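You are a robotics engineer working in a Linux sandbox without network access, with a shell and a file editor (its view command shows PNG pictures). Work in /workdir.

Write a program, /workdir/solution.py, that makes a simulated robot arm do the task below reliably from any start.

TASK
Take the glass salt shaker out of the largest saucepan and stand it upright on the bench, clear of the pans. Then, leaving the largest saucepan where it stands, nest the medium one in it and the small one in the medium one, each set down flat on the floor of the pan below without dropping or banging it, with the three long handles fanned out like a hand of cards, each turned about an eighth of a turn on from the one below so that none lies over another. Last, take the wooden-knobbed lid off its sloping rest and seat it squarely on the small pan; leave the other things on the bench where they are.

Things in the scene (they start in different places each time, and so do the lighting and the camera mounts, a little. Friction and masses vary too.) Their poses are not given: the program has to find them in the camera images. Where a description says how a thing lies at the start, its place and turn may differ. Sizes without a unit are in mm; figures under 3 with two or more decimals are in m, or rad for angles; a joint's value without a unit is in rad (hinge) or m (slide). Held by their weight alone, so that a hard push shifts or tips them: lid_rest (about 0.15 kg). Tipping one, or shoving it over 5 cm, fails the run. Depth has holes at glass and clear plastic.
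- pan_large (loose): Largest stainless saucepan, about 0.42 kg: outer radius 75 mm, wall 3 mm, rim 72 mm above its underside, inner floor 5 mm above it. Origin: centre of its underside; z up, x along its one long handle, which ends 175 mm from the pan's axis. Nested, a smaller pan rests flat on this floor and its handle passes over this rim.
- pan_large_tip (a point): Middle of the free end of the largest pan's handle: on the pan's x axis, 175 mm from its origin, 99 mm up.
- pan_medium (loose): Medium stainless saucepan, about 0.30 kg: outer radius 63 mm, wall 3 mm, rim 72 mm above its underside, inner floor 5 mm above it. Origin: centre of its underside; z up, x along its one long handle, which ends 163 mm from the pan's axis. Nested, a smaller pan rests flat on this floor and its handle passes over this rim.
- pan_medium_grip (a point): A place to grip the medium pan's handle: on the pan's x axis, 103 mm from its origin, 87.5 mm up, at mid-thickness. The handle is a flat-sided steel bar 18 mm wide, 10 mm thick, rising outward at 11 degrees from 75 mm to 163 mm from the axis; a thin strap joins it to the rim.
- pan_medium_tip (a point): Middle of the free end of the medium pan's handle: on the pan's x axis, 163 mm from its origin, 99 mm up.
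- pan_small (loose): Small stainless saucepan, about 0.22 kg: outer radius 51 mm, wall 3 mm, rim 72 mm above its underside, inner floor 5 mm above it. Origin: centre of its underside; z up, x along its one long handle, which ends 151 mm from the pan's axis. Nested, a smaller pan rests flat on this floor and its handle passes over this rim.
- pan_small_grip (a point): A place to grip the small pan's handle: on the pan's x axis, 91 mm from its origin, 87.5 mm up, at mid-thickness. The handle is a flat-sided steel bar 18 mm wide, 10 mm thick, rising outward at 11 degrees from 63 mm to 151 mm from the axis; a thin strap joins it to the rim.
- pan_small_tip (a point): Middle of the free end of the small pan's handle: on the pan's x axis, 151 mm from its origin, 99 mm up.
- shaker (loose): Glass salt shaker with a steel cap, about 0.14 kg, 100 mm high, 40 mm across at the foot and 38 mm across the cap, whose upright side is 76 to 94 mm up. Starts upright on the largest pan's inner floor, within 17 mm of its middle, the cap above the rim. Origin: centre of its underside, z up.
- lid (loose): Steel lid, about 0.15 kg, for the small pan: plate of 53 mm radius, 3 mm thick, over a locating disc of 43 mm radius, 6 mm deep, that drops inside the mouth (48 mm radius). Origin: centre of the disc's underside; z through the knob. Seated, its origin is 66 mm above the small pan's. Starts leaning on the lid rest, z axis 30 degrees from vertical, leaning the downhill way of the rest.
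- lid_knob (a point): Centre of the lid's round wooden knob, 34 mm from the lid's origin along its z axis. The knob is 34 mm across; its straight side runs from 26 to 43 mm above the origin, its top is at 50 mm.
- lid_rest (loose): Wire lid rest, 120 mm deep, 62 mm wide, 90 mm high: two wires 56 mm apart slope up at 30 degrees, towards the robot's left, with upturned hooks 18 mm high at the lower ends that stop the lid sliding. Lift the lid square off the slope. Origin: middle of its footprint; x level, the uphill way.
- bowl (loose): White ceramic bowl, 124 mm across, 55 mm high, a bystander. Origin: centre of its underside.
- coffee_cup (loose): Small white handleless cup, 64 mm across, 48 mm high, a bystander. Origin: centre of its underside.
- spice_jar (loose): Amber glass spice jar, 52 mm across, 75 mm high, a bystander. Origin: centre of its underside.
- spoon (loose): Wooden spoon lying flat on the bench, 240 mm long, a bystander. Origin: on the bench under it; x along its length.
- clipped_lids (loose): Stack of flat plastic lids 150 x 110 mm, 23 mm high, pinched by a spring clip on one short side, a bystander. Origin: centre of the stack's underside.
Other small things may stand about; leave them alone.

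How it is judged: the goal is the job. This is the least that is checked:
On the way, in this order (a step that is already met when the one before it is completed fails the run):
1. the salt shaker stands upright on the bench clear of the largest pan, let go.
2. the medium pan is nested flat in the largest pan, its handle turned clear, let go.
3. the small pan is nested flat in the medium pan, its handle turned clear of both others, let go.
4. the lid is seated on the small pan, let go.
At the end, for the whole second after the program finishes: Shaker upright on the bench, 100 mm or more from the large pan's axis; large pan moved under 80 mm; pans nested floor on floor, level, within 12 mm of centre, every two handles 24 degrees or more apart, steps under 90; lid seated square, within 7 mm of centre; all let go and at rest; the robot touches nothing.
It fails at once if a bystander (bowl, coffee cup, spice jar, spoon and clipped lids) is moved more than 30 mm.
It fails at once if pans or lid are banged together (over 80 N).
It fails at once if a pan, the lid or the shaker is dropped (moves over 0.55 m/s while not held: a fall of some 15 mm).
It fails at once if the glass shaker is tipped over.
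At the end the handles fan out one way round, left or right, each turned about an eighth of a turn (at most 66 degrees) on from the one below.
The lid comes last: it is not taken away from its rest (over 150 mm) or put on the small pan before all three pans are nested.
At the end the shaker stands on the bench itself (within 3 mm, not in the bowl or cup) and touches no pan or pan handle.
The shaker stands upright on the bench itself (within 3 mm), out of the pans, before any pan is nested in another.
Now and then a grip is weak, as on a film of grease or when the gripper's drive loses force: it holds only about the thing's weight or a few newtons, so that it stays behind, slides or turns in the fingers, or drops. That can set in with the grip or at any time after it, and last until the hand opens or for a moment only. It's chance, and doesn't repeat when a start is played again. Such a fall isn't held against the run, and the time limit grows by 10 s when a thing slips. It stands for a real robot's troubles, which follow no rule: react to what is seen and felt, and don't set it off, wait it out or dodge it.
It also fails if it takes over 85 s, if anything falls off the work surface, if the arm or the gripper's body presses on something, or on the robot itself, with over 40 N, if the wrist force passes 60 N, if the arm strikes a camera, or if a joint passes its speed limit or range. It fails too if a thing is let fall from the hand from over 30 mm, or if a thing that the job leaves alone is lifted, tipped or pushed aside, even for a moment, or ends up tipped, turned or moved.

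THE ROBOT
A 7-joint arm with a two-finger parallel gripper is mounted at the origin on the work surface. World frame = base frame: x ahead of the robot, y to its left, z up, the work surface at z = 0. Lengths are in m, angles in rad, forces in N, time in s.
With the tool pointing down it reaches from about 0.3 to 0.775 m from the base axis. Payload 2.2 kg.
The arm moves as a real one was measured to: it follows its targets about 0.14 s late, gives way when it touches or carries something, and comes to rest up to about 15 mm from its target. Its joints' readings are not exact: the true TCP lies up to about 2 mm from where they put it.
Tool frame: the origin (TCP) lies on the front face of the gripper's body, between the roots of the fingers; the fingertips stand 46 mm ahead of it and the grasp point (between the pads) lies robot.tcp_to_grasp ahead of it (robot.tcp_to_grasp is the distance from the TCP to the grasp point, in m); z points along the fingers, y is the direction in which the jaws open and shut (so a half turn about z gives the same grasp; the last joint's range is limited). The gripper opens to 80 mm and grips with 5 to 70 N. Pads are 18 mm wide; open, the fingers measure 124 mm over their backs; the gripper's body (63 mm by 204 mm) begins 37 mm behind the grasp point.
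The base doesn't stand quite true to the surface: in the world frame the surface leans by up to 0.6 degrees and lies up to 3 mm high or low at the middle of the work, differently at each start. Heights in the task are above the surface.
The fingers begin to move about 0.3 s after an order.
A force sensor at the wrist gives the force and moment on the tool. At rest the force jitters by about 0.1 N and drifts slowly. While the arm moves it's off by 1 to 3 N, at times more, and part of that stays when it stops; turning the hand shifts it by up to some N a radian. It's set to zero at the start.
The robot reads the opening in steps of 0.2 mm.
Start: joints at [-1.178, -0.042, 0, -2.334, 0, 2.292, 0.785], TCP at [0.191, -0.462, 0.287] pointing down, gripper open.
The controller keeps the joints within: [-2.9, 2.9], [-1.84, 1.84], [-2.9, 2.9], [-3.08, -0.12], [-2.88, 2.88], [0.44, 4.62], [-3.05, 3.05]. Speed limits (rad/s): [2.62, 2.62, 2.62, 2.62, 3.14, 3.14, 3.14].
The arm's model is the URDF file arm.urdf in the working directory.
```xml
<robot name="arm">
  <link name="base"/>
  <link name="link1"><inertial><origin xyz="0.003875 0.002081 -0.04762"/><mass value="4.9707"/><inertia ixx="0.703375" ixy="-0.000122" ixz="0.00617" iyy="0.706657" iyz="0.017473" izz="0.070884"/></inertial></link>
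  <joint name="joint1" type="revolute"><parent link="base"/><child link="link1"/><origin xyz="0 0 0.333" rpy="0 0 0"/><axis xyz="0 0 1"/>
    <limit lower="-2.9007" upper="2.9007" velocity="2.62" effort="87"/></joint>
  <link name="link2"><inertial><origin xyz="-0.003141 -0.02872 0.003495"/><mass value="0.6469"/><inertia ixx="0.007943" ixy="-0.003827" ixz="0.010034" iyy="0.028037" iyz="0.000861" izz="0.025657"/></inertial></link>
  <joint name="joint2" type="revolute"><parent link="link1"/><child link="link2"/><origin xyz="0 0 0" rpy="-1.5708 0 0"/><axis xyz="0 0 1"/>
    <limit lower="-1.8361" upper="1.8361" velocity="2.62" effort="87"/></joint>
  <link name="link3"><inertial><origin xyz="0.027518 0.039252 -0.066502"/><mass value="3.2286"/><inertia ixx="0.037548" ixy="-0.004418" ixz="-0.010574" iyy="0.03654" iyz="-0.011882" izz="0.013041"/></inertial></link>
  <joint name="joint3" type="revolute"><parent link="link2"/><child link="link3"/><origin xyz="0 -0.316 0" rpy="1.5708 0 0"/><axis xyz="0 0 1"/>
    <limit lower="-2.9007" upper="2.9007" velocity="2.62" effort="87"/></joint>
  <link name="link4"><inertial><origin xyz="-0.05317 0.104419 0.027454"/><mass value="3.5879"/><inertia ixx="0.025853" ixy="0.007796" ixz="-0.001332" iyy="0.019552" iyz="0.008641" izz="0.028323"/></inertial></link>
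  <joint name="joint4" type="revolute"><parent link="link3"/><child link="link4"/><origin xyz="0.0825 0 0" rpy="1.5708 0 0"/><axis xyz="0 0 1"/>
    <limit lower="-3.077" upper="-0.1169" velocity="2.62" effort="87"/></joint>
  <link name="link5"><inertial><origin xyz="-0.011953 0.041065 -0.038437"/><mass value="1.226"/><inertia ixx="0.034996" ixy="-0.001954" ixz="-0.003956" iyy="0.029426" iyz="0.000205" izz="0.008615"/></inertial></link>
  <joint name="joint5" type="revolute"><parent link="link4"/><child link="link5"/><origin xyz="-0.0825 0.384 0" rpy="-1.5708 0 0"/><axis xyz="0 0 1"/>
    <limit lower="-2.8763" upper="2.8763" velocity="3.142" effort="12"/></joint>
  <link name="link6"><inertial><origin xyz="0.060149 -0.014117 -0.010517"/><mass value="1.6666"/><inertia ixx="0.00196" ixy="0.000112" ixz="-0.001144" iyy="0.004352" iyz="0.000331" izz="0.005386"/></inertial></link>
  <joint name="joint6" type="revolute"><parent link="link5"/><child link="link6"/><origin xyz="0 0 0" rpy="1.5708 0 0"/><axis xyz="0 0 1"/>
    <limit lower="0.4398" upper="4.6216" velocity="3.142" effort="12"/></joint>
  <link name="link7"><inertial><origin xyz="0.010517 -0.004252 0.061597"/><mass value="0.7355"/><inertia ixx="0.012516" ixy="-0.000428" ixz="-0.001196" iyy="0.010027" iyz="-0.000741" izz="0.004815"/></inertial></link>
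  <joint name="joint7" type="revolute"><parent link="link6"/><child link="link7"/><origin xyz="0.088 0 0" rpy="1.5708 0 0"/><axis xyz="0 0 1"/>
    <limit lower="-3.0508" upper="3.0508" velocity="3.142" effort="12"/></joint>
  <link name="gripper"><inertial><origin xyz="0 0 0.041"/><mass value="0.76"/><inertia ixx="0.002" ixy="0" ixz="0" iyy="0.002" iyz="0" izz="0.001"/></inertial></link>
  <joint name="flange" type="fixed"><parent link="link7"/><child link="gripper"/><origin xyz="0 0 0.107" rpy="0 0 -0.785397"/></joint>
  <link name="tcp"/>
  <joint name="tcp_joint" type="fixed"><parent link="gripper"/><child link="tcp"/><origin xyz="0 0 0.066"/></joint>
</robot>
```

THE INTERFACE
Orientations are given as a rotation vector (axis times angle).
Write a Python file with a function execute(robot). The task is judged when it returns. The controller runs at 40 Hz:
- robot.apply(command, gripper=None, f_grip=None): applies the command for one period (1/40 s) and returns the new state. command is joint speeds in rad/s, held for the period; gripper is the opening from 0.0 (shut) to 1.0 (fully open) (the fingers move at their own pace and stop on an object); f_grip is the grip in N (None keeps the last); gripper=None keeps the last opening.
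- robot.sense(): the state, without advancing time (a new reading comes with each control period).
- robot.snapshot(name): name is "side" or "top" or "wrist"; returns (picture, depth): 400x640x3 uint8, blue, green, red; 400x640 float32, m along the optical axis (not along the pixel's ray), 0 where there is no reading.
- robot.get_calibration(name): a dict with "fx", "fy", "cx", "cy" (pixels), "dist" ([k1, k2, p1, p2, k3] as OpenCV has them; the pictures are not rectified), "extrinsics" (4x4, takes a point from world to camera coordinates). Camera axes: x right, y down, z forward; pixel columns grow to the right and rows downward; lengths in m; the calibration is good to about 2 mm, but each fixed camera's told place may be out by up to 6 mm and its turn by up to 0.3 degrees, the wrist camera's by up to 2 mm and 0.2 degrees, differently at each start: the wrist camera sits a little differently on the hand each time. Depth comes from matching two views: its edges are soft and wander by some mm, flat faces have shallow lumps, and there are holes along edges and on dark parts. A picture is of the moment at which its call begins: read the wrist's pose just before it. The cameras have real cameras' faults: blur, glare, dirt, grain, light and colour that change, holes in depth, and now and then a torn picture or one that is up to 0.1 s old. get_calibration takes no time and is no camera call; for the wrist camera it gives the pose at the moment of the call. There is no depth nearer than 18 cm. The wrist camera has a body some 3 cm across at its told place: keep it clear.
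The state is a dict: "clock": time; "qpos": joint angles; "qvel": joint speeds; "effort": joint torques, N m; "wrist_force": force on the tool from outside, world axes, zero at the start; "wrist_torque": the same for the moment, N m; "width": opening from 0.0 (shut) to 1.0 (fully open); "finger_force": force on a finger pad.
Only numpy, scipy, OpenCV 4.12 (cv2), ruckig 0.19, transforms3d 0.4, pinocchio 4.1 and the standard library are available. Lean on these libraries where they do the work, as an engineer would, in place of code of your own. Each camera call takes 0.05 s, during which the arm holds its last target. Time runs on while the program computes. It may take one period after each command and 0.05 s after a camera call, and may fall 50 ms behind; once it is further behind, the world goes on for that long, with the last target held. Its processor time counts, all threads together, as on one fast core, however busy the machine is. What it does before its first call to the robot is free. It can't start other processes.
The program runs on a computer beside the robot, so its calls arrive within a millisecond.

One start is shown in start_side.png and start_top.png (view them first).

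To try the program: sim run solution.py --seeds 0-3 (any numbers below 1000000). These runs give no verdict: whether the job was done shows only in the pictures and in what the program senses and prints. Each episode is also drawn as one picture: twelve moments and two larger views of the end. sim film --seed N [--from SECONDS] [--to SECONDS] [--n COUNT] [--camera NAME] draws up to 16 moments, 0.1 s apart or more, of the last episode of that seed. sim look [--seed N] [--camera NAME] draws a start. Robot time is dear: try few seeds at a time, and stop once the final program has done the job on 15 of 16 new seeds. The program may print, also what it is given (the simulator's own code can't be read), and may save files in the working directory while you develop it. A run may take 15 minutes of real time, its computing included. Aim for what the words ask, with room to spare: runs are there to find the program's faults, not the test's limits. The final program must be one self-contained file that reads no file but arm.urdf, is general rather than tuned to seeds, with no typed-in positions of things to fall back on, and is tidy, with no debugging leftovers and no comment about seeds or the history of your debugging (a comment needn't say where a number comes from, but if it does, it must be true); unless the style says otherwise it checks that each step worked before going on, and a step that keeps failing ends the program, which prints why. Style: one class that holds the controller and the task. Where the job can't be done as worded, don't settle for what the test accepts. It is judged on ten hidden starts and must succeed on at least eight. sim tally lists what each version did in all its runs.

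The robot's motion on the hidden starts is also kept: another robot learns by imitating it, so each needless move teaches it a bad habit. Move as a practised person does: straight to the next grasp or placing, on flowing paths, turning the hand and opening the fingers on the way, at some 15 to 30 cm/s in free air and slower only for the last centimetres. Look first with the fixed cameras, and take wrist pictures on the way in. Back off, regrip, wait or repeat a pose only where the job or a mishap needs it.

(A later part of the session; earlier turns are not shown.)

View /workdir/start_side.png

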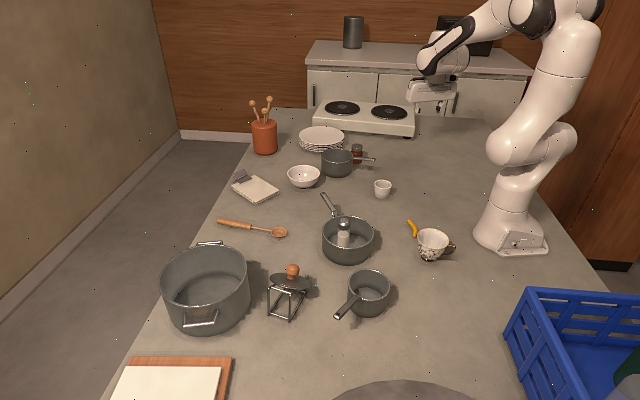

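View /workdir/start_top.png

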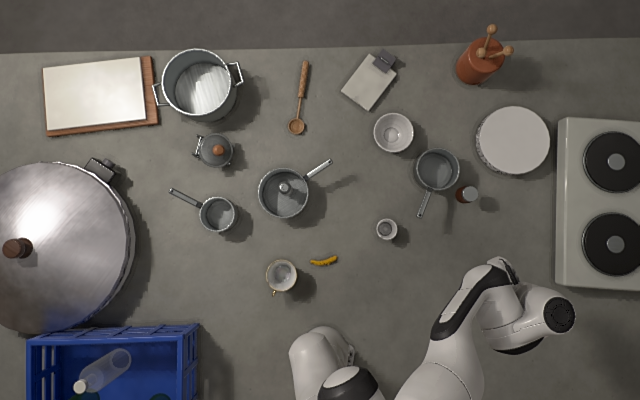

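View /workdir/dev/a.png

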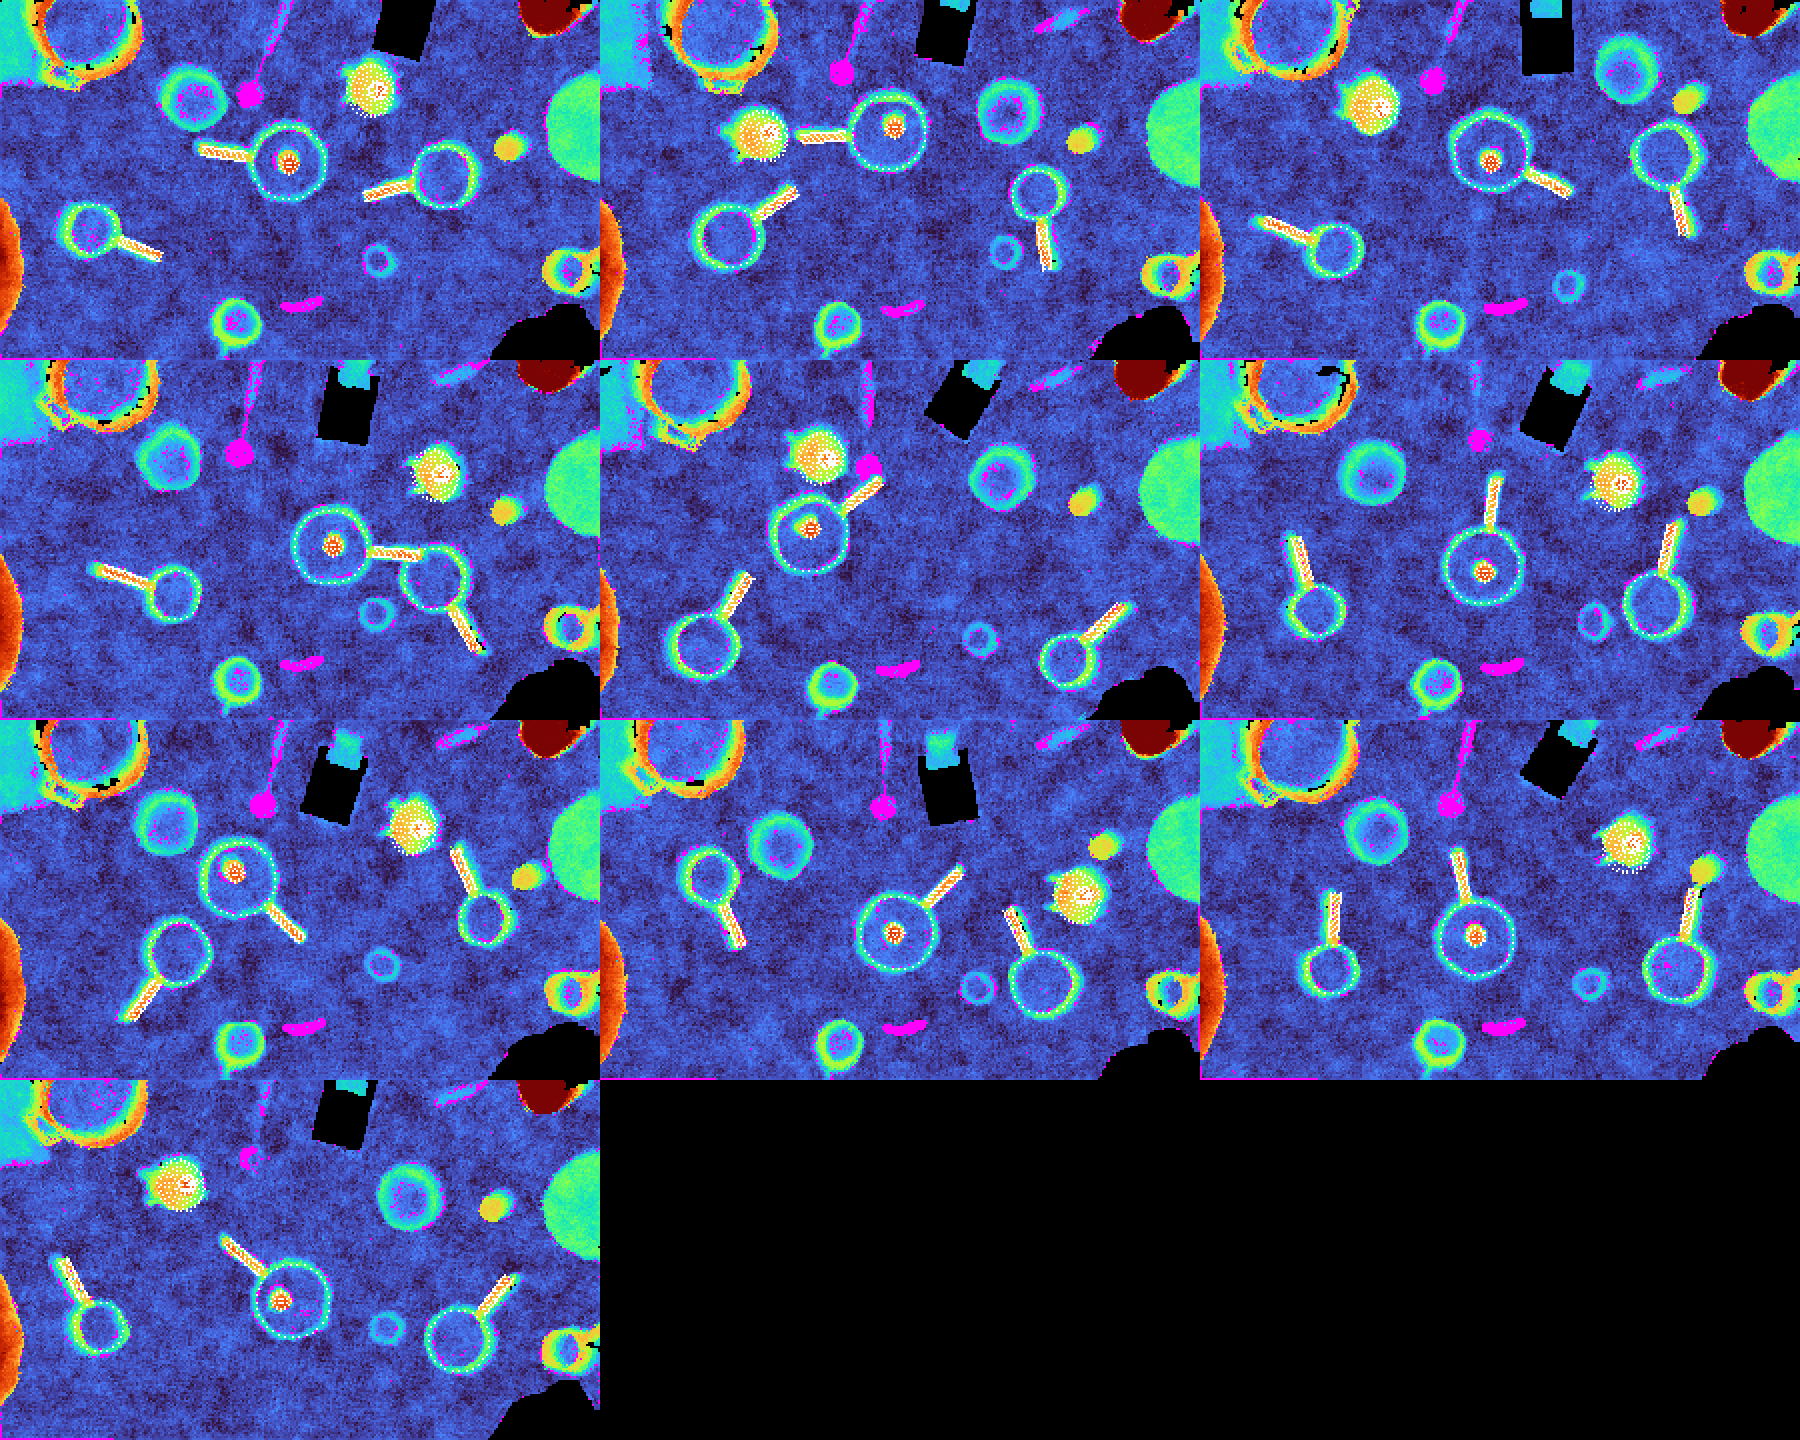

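```bash
cd /workdir; python3 - <<'E'
s=open('solution.py').read()
s=s[:s.index("    def measure(")]
s=s.replace("if score < 0.4:","if score < 0.2:").replace("+ 30) \n","+ 30)\n")
s=s.replace('''    def to_go(self, axes=slice(0, 3)):
        return np.linalg.norm((self.destination() - self.planned())[axes])
''','''    def to_go(self):
        return np.linalg.norm((self.destination() - self.planned())[:3])

    def time_left(self):
        now = self.state["clock"]
        return max([profile.duration + (SERVO_DELAY if start is None else start - now)
                    for start, profile, _ in self.legs], default=0.0)
''')
s=s.replace('''    # ------------------------------------------------------------------ perception
''','''    def until(self, done, timeout=8.0):
        """Keep moving until done(), watching the grip; returns whether that came in time."""
        deadline = self.state["clock"] + timeout
        while not done():
            if self.state["clock"] > deadline:
                return False
            self.tick()
            self.watch_grip()
        return True

    # ------------------------------------------------------------------ perception
''')
s+='''    def measure(self, things, pictures=5):
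        """Fix poses from wrist pictures, moving on meanwhile. A picture may be late or torn, so
        two must agree. Returns whether they did for all the things."""
        fits = {thing: [] for thing in things}
        for _ in range(pictures):
            view = self.wrist_view()
            for thing, earlier in list(fits.items()):
                pose = self.fit(thing, thing.pose, view)
                self.tick()
                if pose is None:
                    continue
                marks = np.array([[0, 0, 0], thing.grips[0]])
                for other in earlier:
                    if np.abs(self.to_world(pose, marks) - self.to_world(other, marks)).max() < 0.002:
                        thing.pose = (pose + other) / 2
                        if np.linalg.norm(thing.pose[4:]) < LEVEL:
                            thing.pose[4:] = 0
                        del fits[thing]
                        break
                earlier.append(pose)
            if not fits:
                self.last_view = view
                return True
            self.tick()
        return False

    def align_maps(self, large_before):
        """Shift what the top camera found onto the wrist camera's better view of the large pan."""
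        shift = self.large.pose[:3] - large_before[:3]
        self.bench[2] += self.above_bench(self.large.pose[:3])
        self.clutter = self.clutter + np.r_[shift[:2], self.large.pose[2]]
        self.busy = ndimage.shift(self.busy, shift[:2] / CELL, order=0, mode="nearest")
        self.busy |= self.height_map(self.last_view[2]) > 0.006
        for thing in (self.medium, self.small, self.lid):
            thing.pose[:3] += shift

    # ------------------------------------------------------------------ planning

    def obstacles(self, moving, poses):
        """A search tree of everything that a moving thing and the hand must keep clear of."""
        others = [self.to_world(pose, thing.points[::3])
                  for thing, pose in poses.items() if thing is not moving]
        return cKDTree(np.vstack([self.clutter, *others]), balanced_tree=False)

    def clearance(self, tree, outline, start, end=None, enough=0.02):
        """The least gap between the obstacles and an outline taken straight from start to end."""
        end = start if end is None else end
        travel = np.linalg.norm(end[:3] - start[:3]) + 0.15 * abs(end[3] - start[3])
        points = np.vstack([self.to_world(pose, outline)
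                            for pose in np.linspace(start, end, int(travel / 0.018) + 2)])
        return min(tree.query(points, distance_upper_bound=enough)[0].min(), enough)

    def goal_of(self, thing, poses, fan):
        """Where a pan or the lid belongs, on the pan below it."""
        base = poses[self.below[thing]]
        if thing is self.lid:
            return np.r_[self.to_world(base, np.array([0, 0, LID_SEAT])), base[3:]]
        return np.r_[base[:3] + [0, 0, FLOOR], base[3] + fan, 0, 0]

    def in_place(self, thing):
        pose = thing.pose
        if thing is self.shaker:
            return (abs(self.above_bench(pose[:3])) < 0.006 and not pose[4:].any()
                    and np.linalg.norm(pose[:2] - self.large.pose[:2]) > 0.11)
        if self.fan is None:
            return False
        miss = pose - self.goal_of(thing, {t: t.pose for t in self.things}, self.fan)
        if abs(miss[2]) > 0.0035 or np.linalg.norm(miss[4:]) > LEVEL:
            return False
        if thing is self.lid:
            return np.linalg.norm(miss[:2]) < 0.0065
        return np.linalg.norm(miss[:2]) < 0.011 and abs(self.wrap(miss[3])) < np.radians(10)

    def unfinished(self):
        """The things still to be moved, in order."""
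        order = [self.shaker, self.medium, self.small, self.lid]
        while order and self.in_place(order[0]):
            order.pop(0)
        return order

    def ways_to_move(self, thing, poses, goal):
        """The ways to hold a thing from where it is to its goal, as
        (penalty for tight room, hold, hand at the pick, hand at the goal)."""
        def tightness(outline, start, end=None):
            return 30 * (1 - self.clearance(tree, outline, start, end) / 0.02) ** 2

        pose, tree = poses[thing], self.obstacles(thing, poses)
        hand = self.hand_outline(thing.width + FINGER_ROOM)
        if thing.has_handle:
            handle = thing.outline[thing.outline[:, 0] > thing.radius + 0.04]
            crowding = 2 * tightness(handle, goal + 0.08 * UP, goal)
            yaws = np.pi * np.arange(-2, 3)
            turns = self.wrap(goal[3] - pose[3]) + 2 * np.pi * np.arange(-1, 2)
        else:
            crowding, yaws, turns = 0.0, np.radians(np.arange(-180, 271, 22.5)) - pose[3], [0.0]
        ways = []
        for (rank, point), yaw, turn in product(enumerate(thing.grips), yaws, turns):
            pick = self.hand_for(pose, (point, yaw))
            place = self.hand_for(np.r_[goal[:3], pose[3] + turn, goal[4:]], (point, yaw))
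            if abs(place[3]) < 4.6 and self.reachable(pick) and self.reachable(place):
                penalty = crowding + 0.5 * rank + tightness(hand, pick)
                if thing is not self.shaker:
                    penalty += tightness(hand, place)
                ways.append((penalty, (point, yaw), pick, place))
        return ways

    def plan(self, todo):
        """Choose the fan and the holds that leave most room and turn the hand least.
        Returns a (hold, hand at the pick, hand at the goal) for each thing."""
        def effort(turn):
            return abs(turn) + 0.2 * turn ** 2

        best = (np.inf, None, None)
        free_fan = self.fan is None or (todo[0] is self.medium and self.tries[self.medium] > 0)
        for fan in FANS if free_fan else [self.fan]:
            if best[0] < 15 and abs(fan) != FANS[0]:
                break
            poses = {thing: thing.pose for thing in self.things}
            routes = [(40 * abs(abs(fan) - FANS[0]), self.destination()[3], [])]
            for thing in todo:
                goal = thing.pose if thing is self.shaker else self.goal_of(thing, poses, fan)
                routes = [min(((cost + penalty + effort(pick[3] - yaw) + effort(place[3] - pick[3]),
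                                place[3], steps + [(hold, pick, place)])
                               for cost, yaw, steps in routes), key=lambda route: route[0])
                          for penalty, hold, pick, place in self.ways_to_move(thing, poses, goal)
                          if routes]
                poses[thing] = goal
                if thing is self.shaker:
                    del poses[thing]
            for cost, _, steps in routes:
                if cost < best[0]:
                    best = (cost, fan, steps)
        if best[2] is None:
            raise Failure(f"no grip within reach lets the job go on from the {todo[0].name}")
        self.fan = best[1]
        return best[2]

    def choose_shaker_spot(self, hand, later):
        """Bare bench on the way to the medium pan, out of the way of the moves still to come."""
        def room(mask):
            return ndimage.distance_transform_edt(~mask) * CELL

        final, swept = np.zeros(MAP_SHAPE, bool), np.zeros(MAP_SHAPE, bool)
        for pan, (hold, pick, place) in zip((self.medium, self.small), later):
            for pose in np.linspace(pick, place, 15):
                cells = self.cells_of(self.to_world(self.thing_in(pose, hold), pan.outline)[:, :2])
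                swept[cells] = True
            final[cells] = True
        xy = np.dstack(np.indices(MAP_SHAPE)[::1]) * CELL + MAP_CORNER
        from_large, from_lid, from_next, from_base = (
            np.linalg.norm(xy - place[:2], axis=2)
            for place in (self.large.pose, self.lid.pose, later[0][1], np.zeros(2)))
        free = room(ndimage.binary_opening(self.busy, np.ones((2, 2))) | final)
        cost = (1.5 * from_large + from_next + 4 * np.maximum(0.05 - room(swept), 0)
                + 8 * np.maximum(0.065 - free, 0))
        cost[(free < 0.045) | (from_large < 0.135) | (from_lid < 0.14)
             | (from_base < 0.35) | (from_base > 0.72)] = np.inf
        tree = self.obstacles(self.shaker, {thing: thing.pose for thing in self.things})
        outline = self.hand_outline(self.shaker.width + FINGER_ROOM)
        for index in np.argsort(cost, axis=None)[:min(np.isfinite(cost).sum(), 1500):5]:
            spot = xy.reshape(-1, 2)[index]
            goal = np.r_[spot, self.bench @ [*spot, 1], self.shaker.pose[3:]]
            place = np.r_[goal[:3] + self.hold[0], hand[3:]]
            if self.reachable(place) and self.clearance(tree, outline, place) > 0.015:
                return goal
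        raise Failure("no free place on the bench for the shaker")

    def way_out(self, thing, start, tree, outline):
        """Waypoints that free a thing to be lifted: off its slope, out from under a handle."""
        way = [start]
        if start[4:].any() and thing is self.lid:
            way.append(start + np.r_[0.025 * self.rotation(start)[:, 2], 0, 0, 0])
        if thing is self.shaker:
            return way
        low = way[-1] + 0.006 * UP
        need = min(0.009, self.clearance(tree, outline, low) - 0.001)
        best = (self.clearance(tree, outline, low, low + 0.11 * UP), way)
        for far, heading in product(np.arange(0.012, 0.09, 0.012), np.radians(np.arange(0, 360, 30))):
            if best[0] >= need:
                break
            aside = low + far * np.array([np.cos(heading), np.sin(heading), 0, 0, 0, 0])
            gap = self.clearance(tree, outline, low, aside, need)
            if gap > best[0]:
                gap = min(gap, self.clearance(tree, outline, aside, aside + 0.11 * UP, need))
                best = max(best, (gap, way + [low, aside]), key=lambda option: option[0])
        return best[1]

    def carry_path(self, thing, start, end):
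        """Legs up, over and down to just above `end`, as low as is clear, as (pose, pace, blend);
        the next leg starts when `blend` metres are left."""
        tree = self.obstacles(thing, {other: other.pose for other in self.things})
        origin = np.r_[0, 0, 0, self.hold[1], 0, 0]
        outline = np.vstack([self.to_local(origin, thing.outline - self.hold[0]),
                             self.hand_outline(thing.width)])
        way = self.way_out(thing, start, tree, outline)
        for height in max(way[-1][2], end[2]) + np.arange(0.02, 0.16, 0.008):
            up, over = (np.r_[pose[:2], height, pose[3], end[4:]] for pose in (way[-1], end))
            if all(self.clearance(tree, outline, *span) > 0.018
                   for span in ((up,), (over,), (up, over))):
                break

        def blend(corner, low, far):
            """The widest rounding of a corner whose chord is clear."""
            for size in (0.09, 0.06, 0.035):
                a, b = (corner + (side - corner) * min(size / (np.linalg.norm((side - corner)[:3]) + 1e-6),
                                                       most) for side, most in ((low, 0.7), (far, 0.45)))
                if self.clearance(tree, outline, a, b) > 0.012:
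                    return min(np.linalg.norm((pose - corner)[:3]) for pose in (a, b))
            return 0.014

        return ([(pose, CAREFUL, 0.007) for pose in way[1:]]
                + [(up, TRAVEL, blend(up, way[-1], over)), (over, TRAVEL, blend(over, end, up))])

    # ------------------------------------------------------------------ handling

    def gap(self):
        return self.state["width"] * MAX_OPENING

    def view_pose(self, hand):
        return np.r_[hand[:2], max(hand[2], 0.085) + VIEW_RISE, hand[3], 0, 0]

    def watch_grip(self):
        if self.held and self.gap() < self.held.width - 0.006:
            raise Mishap(f"the {self.held.name} slipped out of the fingers")

    def pick(self, thing, hold):
        """Look at a thing on the way in, come down on it and close the fingers."""
        self.until(lambda: not self.legs or (self.time_left() < 0.9 and self.in_view(thing)))
        large_before = self.large.pose
        first = self.last_view is None
        if not self.measure([self.large, thing] if first else [thing]):
            raise Mishap(f"the {thing.name} isn't where it was expected")
        if first:
            self.align_maps(large_before)
        self.until(lambda: self.time_left() < 0.55)
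        grasp = self.hand_for(thing.pose, hold)
        if grasp[4:].any():
            self.go(grasp + np.r_[0.03 * self.rotation(grasp)[:, 2], 0, 0, 0])
            self.until(lambda: self.time_left() < 0.45)
        self.go(grasp, DESCENT)
        self.until(lambda: self.time_left() < 0.25)
        self.opening, self.grip_force = 0.0, thing.force
        self.until(lambda: not self.legs)
        self.hold = hold

    def carry(self, thing, place, later):
        """Once the fingers have closed, take the thing over its goal. Returns the hand's goal."""
        start = self.destination()
        if thing is self.shaker:
            goal = self.choose_shaker_spot(start, later)
        else:
            goal = self.goal_of(thing, {other: other.pose for other in self.things}, self.fan)
        yaw = goal[3] + self.hold[1] if thing.has_handle else place[3]
        goal[3] = place[3] + self.wrap(yaw - place[3]) - self.hold[1]
        end = self.hand_for(goal, self.hold)
        path = self.carry_path(thing, start, end)
        self.until(lambda: self.state["finger_force"] > 0.8 * thing.force, timeout=0.8)
        self.held = thing
        for pose, pace, blend in path:
            self.go(pose, pace)
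            self.until(lambda: self.to_go() < blend)
        return end

    def set_down(self, thing, end):
        """Lower the held thing until it is felt to rest, and start opening the fingers."""
        self.go(end + 0.005 * UP, CAREFUL)
        self.until(lambda: self.to_go() < 0.003)
        self.go(end - 0.008 * UP, CREEP)
        free = self.state["wrist_force"][2]
        self.until(lambda: not self.legs or self.state["wrist_force"][2] - free > 9.81 * thing.mass + 1.5)
        self.halt()
        thing.pose = self.thing_in(self.rest, self.hold)
        thing.pose[4:] = 0
        self.held = None
        self.opening = thing.width + FINGER_ROOM
        self.tick()

    def withdraw(self, thing):
        """Rise from a thing once it is let go, until the wrist camera can see it."""
        self.until(lambda: self.gap() > thing.width + 0.008, timeout=1.5)
        self.go(self.view_pose(self.destination()) + 0.012 * UP)
        self.until(lambda: not self.legs or self.in_view(thing))

    # ------------------------------------------------------------------ the task

    def run(self):
        self.survey()
        placed, todo = None, self.unfinished()
        while True:
            steps = self.plan(todo) if todo else []
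            if placed:
                self.withdraw(placed)
            if todo:
                thing, (hold, pick, place) = todo[0], steps[0]
                self.opening = thing.width + FINGER_ROOM
                self.go(self.view_pose(pick))
            if placed and not (self.measure([placed]) and self.in_place(placed)):
                raise Mishap(f"the {placed.name} isn't in its place")
            if not todo:
                self.until(lambda: not self.legs)
                return
            self.pick(thing, hold)
            self.set_down(thing, self.carry(thing, place, steps[1:]))
            placed, todo = thing, todo[1:]


def execute(robot):
    try:
        PanNester(robot).run()
    except (Failure, Mishap) as reason:
        print(f"Stopped: {reason}.")
'''
s=s.replace("TRAVEL, CAREFUL, CREEP = (0.28, 0.9), (0.16, 0.5), (0.02, 0.3)","TRAVEL, DESCENT, CAREFUL, CREEP = (0.28, 0.9), (0.22, 0.6), (0.16, 0.5), (0.02, 0.3)")
s=s.replace("VIEW_RISE = 0.135","VIEW_RISE = 0.125")
s=s.replace("MAX_OPENING = 0.080\n","MAX_OPENING = 0.080\nFINGER_ROOM = 0.024  # the fingers open this much wider than what they go round\nLEVEL = np.radians(2)  # a smaller tilt counts as none\nFANS = np.radians([45, -45, 37, -37, 53, -53])  # turn from each handle to the next, best first\n")
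s=s.replace("        self.shaker_spot = None\n","        self.last_view = None\n        self.tries = dict.fromkeys(self.things, 0)\n")
open('solution.py','w').write(s)
E
cat > dev/rec.py <<'E'

# ---- dev recorder
import pickle as _pk, os as _os, time as _tm, traceback as _tb
_exec=execute
def execute(robot):
    np.set_printoptions(precision=1,suppress=True,linewidth=200)
    L=dict(log=[],pics=[],fits=[],ev=[],cal={}); C=[None]; hook=globals().get('HOOK')
    class P:
        def __getattr__(s,a): return getattr(robot,a)
        def apply(s,c,g=None,f=None):
            o=C[0]
            if hook: g,f=hook(o,L,g,f)
            st=robot.apply(c,g,f); L['log'].append(dict(st,cmd=c,plan=o.planned(.025),held=o.held and o.held.name,g=g)); return st
        def snapshot(s,n):
            st=robot.sense(); cal=robot.get_calibration(n); r=robot.snapshot(n); L['pics'].append((n,st,cal,r[0],r[1])); return r
    def wrap(n):
        f=getattr(PanNester,n)
        def g(self,*a,**k):
            C[0]=self; t=robot.sense()['clock']; t0=_tm.process_time(); r='EXC'
            try: r=f(self,*a,**k); return r
            finally:
                nm=[x.name for x in a if isinstance(x,Thing)]; dt=(_tm.process_time()-t0)*1e3
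                if n=='fit':
                    L['fits'].append((len(L['pics'])-1,nm[0],a[1].copy(),r)); x=None if r is None else np.r_[r[:3]*1e3,np.degrees(r[3:])]
                elif n=='plan': x=np.degrees(self.fan),[np.degrees([s[1][3],s[2][3]]) for s in r] if not isinstance(r,str) else r
                elif n=='carry_path': x=[(p[:3]*1e3,round(b*1e3)) for p,_,b in r] if not isinstance(r,str) else r
                elif n=='set_down': x=a[0].pose[:3]*1e3,(self.rest-a[1])[:3]*1e3
                elif n=='survey': x=[np.r_[t.pose[:3]*1e3,np.degrees(t.pose[3:])] for t in self.things if t.pose is not None]
                else: x='EXC' if isinstance(r,str) else ''
                L['ev'].append(f"{t:6.2f}-{robot.sense()['clock']:6.2f} {n} {nm} {dt:.0f}ms {x}".replace('array',''))
        setattr(PanNester,n,g)
    for n in 'survey fit plan carry_path choose_shaker_spot pick carry set_down withdraw recover relocate'.split():
        if hasattr(PanNester,n): wrap(n)
    try: _exec(P())
    except Exception: print(_tb.format_exc())
    finally:
        o=C[0]; L['final']={t.name:t.pose for t in o.things}; L['bench']=o.bench
        k=len(_os.listdir('runs')); _pk.dump(L,open(f'runs/r{k}.pkl','wb')); open(f'ev/r{k}.txt','w').write('\n'.join(L['ev'])+'\n')
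        print('record',k,'pics',len(L['pics']),'final (from large):',*[np.r_[(t.pose-o.large.pose)[:3]*1e3,np.degrees(o.wrap(t.pose[3]-o.large.pose[3]))] for t in o.things[1:]])
E
mkdir -p runs ev; cat > dev/run.sh <<'E'
#!/bin/bash
cd /workdir; cat solution.py $2 dev/rec.py > dev/recorded.py; sim run dev/recorded.py --seeds $1
E
chmod +x dev/run.sh
cat > dev/t2.py <<'E'
import sys,time; sys.path.insert(0,'.')
from solution import *
from armsim import Fake
import pickle
from util import cloud
np.set_printoptions(precision=1,suppress=True,linewidth=200)
for k in range(10):
    r=Fake(k); r.apply=lambda *a:0; c=PanNester(r); c.survey()
    t=time.time(); todo=c.unfinished(); st=c.plan(todo); print(k,'plan',round(time.time()-t,2),np.degrees(c.fan),[np.degrees([s[1][3],s[2][3]]) for s in st])
    for th,(hold,pick,place) in zip(todo,st):
        c.hold=hold; t=time.time()
        if th is c.shaker: g=c.choose_shaker_spot(pick,st[1:]); place=np.r_[g[:3]+hold[0],pick[3:]]; print('   spot',g[:2]*1e3,c.large.pose[:2]*1e3,round(time.time()-t,2))
        p=c.carry_path(th,pick,place); print('  ',th.name,round(time.time()-t,2),[((x-pick)[:3]*1e3,round(b*1e3)) for x,_,b in p]); th.pose=c.thing_in(place,hold)
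r=Fake(0); r.apply=lambda *a:0; c=PanNester(r); c.survey()
log,pics=pickle.load(open('data/ident.pkl','rb'))
for k,th in [(0,c.medium),(1,c.medium),(2,c.large),(3,c.large),(5,c.large),(6,c.large),(2,c.shaker),(3,c.shaker),(6,c.shaker),(7,c.lid),(8,c.small),(9,c.small)]:
    s,cal,im,D=pics[k]; r.D['wrist']=(cal,im,D); v=c.wrist_view(); out=[]
    for i in range(6):
        t=time.time(); p=c.fit(th,th.pose+(i>0)*np.random.randn(6)*[.007,.007,.003,.05,0,0],v); t=time.time()-t; out.append(p if p is not None else np.full(6,np.nan))
    out=np.array(out)*[1e3,1e3,1e3,57,57,57]; print(k,th.name,round(t*1e3),out[0],out.std(0),th.pose*[1e3,1e3,1e3,57,57,57])
E
OMP_NUM_THREADS=1 OPENBLAS_NUM_THREADS=1 python3 dev/t2.py | sed 's/array//g'
```

```text
0 plan 0.22 45.0 [([-67.5, -67.5]), ([-76., -53.]), ([68., -8.]), ([0., 0.])]
   spot [420. -80.] [552.  20.] 0.02
   shaker 0.11 [(([ 0.,  0., 92.]), 60), (([-128., -100.,   92.]), 68)]
   medium pan 0.07 [(([ 0. ,  0. , 99.1]), 69), (([ -6.9, 291.3,  99.1]), 14)]
   small pan 0.09 [(([  0. ,   0. , 123.3]), 86), (([  71. , -290.4,  123.3]), 35)]
   lid 0.03 [(([  0. , -12.5,  21.7]), 7), (([  0. , -12.5,  49.7]), 20), (([-144. ,  176.5,   49.7]), 14)]
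1 plan 0.22 45.0 [([-67.5, -67.5]), ([-56., 139.]), ([8., 4.]), ([67.5, 67.5])]
   spot [428. 152.] [612.  20.] 0.02
   shaker 0.11 [(([ 0.,  0., 92.]), 60), (([-192.,  144.,   92.]), 67)]
   medium pan 0.1 [(([  0. ,   0. , 120.4]), 60), (([  80.6, -175.9,  120.4]), 35)]
   small pan 0.03 [(([  0. ,   0. , 100.6]), 70), (([123.3, 302.9, 100.6]), 14)]
   lid 0.03 [(([  6.2, -10.8,  21.7]), 7), (([  6.2, -10.8,  65.7]), 14), (([  -0.2, -238.5,   65.7]), 14)]
2 plan 0.15 -45.0 [([0., 0.]), ([12., 17.]), ([ 66., 152.]), ([157.5, 157.5])]
   spot [ 668. -104.] [572.  16.] 0.02
   shaker 0.06 [(([ 0.,  0., 92.]), 64), (([ 116., -120.,   92.]), 67)]
   medium pan 0.04 [(([  0. ,   0. , 121.1]), 85), (([  6.1, 343.8, 121.1]), 35)]
   small pan 0.03 [(([  0. ,   0. , 103.9]), 73), (([  68.3, -356. ,  103.9]), 14)]
   lid 0.02 [(([ -3.2, -12.1,  21.7]), 7), (([ -3.2, -12.1,  49.7]), 20), (([ -89.9, -219.2,   49.7]), 14)]
3 plan 0.24 -45.0 [([-22.5, -22.5]), ([30., 39.]), ([ 70., 174.]), ([157.5, 157.5])]
   spot [ 292. -220.] [504. -64.] 0.02
   shaker 0.13 [(([ 0.,  0., 92.]), 60), (([-212., -152.,   92.]), 69)]
   medium pan 0.23 [(([0., 0., 6.]), 7), (([-31.2,  18. ,   6. ]), 7), (([-31.2,  18. , 130.7]), 14), (([ 72.6, 195.5, 130.7]), 35)]
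   small pan 0.03 [(([  0. ,   0. , 100.6]), 70), (([ -36.3, -394.7,  100.6]), 14)]
   lid 0.02 [(([  3.2, -12.1,  21.7]), 7), (([  3.2, -12.1,  49.7]), 20), (([-146.1,  220.8,   49.7]), 14)]
4 plan 0.27 -45.0 [([0., 0.]), ([148.,  83.]), ([136.,  38.]), ([45., 45.])]
   spot [536. 332.] [528. 176.] 0.02
   shaker 0.1 [(([ 0.,  0., 92.]), 60), (([ -4., 156.,  92.]), 67)]
   medium pan 0.05 [(([ 0. ,  0. , 93.6]), 66), (([ 125.9, -252.9,   93.6]), 14)]
   small pan 0.08 [(([  0. ,   0. , 126.9]), 89), (([102.8, 519.8, 126.9]), 35)]
   lid 0.04 [(([ -3.2, -12.1,  21.7]), 7), (([ -3.2, -12.1,  49.7]), 20), (([-149.9,   32.8,   49.7]), 14)]
5 plan 0.23 45.0 [([0., 0.]), ([-12.,  37.]), ([16., 82.]), ([90., 90.])]
   spot [636. -84.] [464.  32.] 0.02
   shaker 0.11 [(([ 0.,  0., 92.]), 60), (([ 184., -112.,   92.]), 69)]
   medium pan 0.05 [(([  0. ,   0. , 100.2]), 70), (([ 58.6, 422.5, 100.2]), 14)]
   small pan 0.05 [(([ 0. ,  0. , 98.5]), 69), (([   6.6, -261.3,   98.5]), 14)]
   lid 0.03 [(([  0. , -12.5,  21.7]), 7), (([  0. , -12.5,  49.7]), 20), (([-164. ,  276.5,   49.7]), 14)]
6 plan 0.14 -45.0 [([0., 0.]), ([-36.,   1.]), ([ 24., 136.]), ([135., 135.])]
   spot [544. 280.] [560. 120.] 0.02
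   shaker 0.07 [(([ 0.,  0., 92.]), 35), (([-28., 152.,  92.]), 67)]
   medium pan 0.03 [(([ 0. ,  0. , 97.5]), 60), (([ 129.5, -178.7,   97.5]), 14)]
   small pan 0.05 [(([  0. ,   0. , 114.9]), 80), (([-81.7, 520.5, 114.9]), 14)]
   lid 0.02 [(([ -3.2, -12.1,  21.7]), 7), (([ -3.2, -12.1,  49.7]), 20), (([-97.9, 360.8,  49.7]), 14)]
7 plan 0.14 -45.0 [([-22.5, -22.5]), ([ 26., -91.]), ([24., 44.]), ([45., 45.])]
   spot [ 564. -192.] [452.   4.] 0.01
   shaker 0.06 [(([  0.,   0., 108.]), 76), (([ 112., -200.,  108.]), 60)]
   medium pan 0.04 [(([ 0. ,  0. , 95.3]), 67), (([ 11.1, 152.5,  95.3]), 14)]
   small pan 0.03 [(([  0. ,   0. , 104.1]), 73), (([ -92.8, -400.5,  104.1]), 14)]
   lid 0.04 [(([  3.2, -12.1,  21.7]), 7), (([  3.2, -12.1,  73.7]), 36), (([-74.1, 372.8,  73.7]), 35)]
8 plan 0.21 -45.0 [([-45., -45.]), ([-12., -31.]), ([ -4., -76.]), ([-67.5, -67.5])]
   spot [ 628. -100.] [440.  44.] 0.02
   shaker 0.12 [(([ 0.,  0., 92.]), 60), (([ 184., -146.,   92.]), 68)]
   medium pan 0.05 [(([ 0. ,  0. , 96.8]), 68), (([ 48.3, 370.2,  96.8]), 14)]
   small pan 0.04 [(([  0. ,   0. , 101.8]), 71), (([ -14.8, -381.2,  101.8]), 14)]
   lid 0.04 [(([  6.2, -10.8,  21.7]), 7), (([  6.2, -10.8,  73.7]), 36), (([-188.2,  309.5,   73.7]), 35)]
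9 plan 0.24 -45.0 [([-90., -90.]), ([-38.,   3.]), ([ 28., -42.]), ([-45., -45.])]
   spot [ 468. -132.] [436.  12.] 0.02
   shaker 0.1 [(([ 0.,  0., 92.]), 64), (([  32., -168.,   92.]), 60)]
   medium pan 0.09 [(([  0. ,   0. , 119.2]), 83), (([100.4, 396.8, 119.2]), 35)]
   small pan 0.07 [(([  0. ,   0. , 103.3]), 72), (([  38.2, -500.7,  103.3]), 14)]
   lid 0.08 [(([  3.2, -12.1,  21.7]), 7), (([  3.2, -12.1,  73.7]), 36), (([-234.1, -211.2,   73.7]), 14)]
0 medium pan 14 [ 519.7 -289.7    2.6  105.     0.4   -0. ] [0.1 0.  0.  3.3 0.  0. ] [ 524.  -288.     3.8  103.5    0.     0. ]
1 medium pan 12 [ 519.4 -289.4    2.3  104.9    0.3    0.1] [0.  0.  0.  0.1 0.  0. ] [ 524.  -288.     3.8  103.5    0.     0. ]
2 large pan 13 [544.1  19.7   4.6  84.1   0.6   0.1] [0.1 0.1 0.  5.  0.1 0.1] [552.   20.    5.9  81.6   0.    0. ]
3 large pan 12 [544.3  19.6   4.5  82.8   0.4   0. ] [0.  0.1 0.  5.2 0.1 0. ] [552.   20.    5.9  81.6   0.    0. ]
5 large pan 8 [544.6  19.6   4.5  81.4   0.5  -0.2] [0.  0.  0.  3.  0.1 0. ] [552.   20.    5.9  81.6   0.    0. ]
6 large pan 8 [546.4  19.7   4.5  83.7   0.3  -0.1] [0.  0.1 0.  1.5 0.  0.1] [552.   20.    5.9  81.6   0.    0. ]
2 shaker 5 [544.4  18.3   9.    0.   -0.   -0. ] [0.  0.1 0.1 2.  0.  0. ] [548.   20.   10.9   0.    0.    0. ]
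3 shaker 5 [544.5  18.7   8.6   0.    0.   -0. ] [0.1 0.2 0.  1.7 0.  0. ] [548.   20.   10.9   0.    0.    0. ]
6 shaker 9 [547.   17.7   8.5  -0.    0.   -0. ] [0.1 0.1 0.1 2.3 0.  0. ] [548.   20.   10.9   0.    0.    0. ]
7 lid 7 [nan nan nan nan nan nan] [nan nan nan nan nan nan] [ 696.  -139.5   67.8    0.    29.8    0. ]
8 small pan 7 [412.9 407.9   6.9 247.2   0.7  -0.1] [0.  0.1 0.  5.2 0.1 0. ] [420.  416.    8.5 246.7   0.    0. ]
9 small pan 6 [413.  407.9   7.  246.9   0.7  -0.2] [0.  0.  0.  0.3 0.  0. ] [420.  416.    8.5 246.7   0.    0. ]
```

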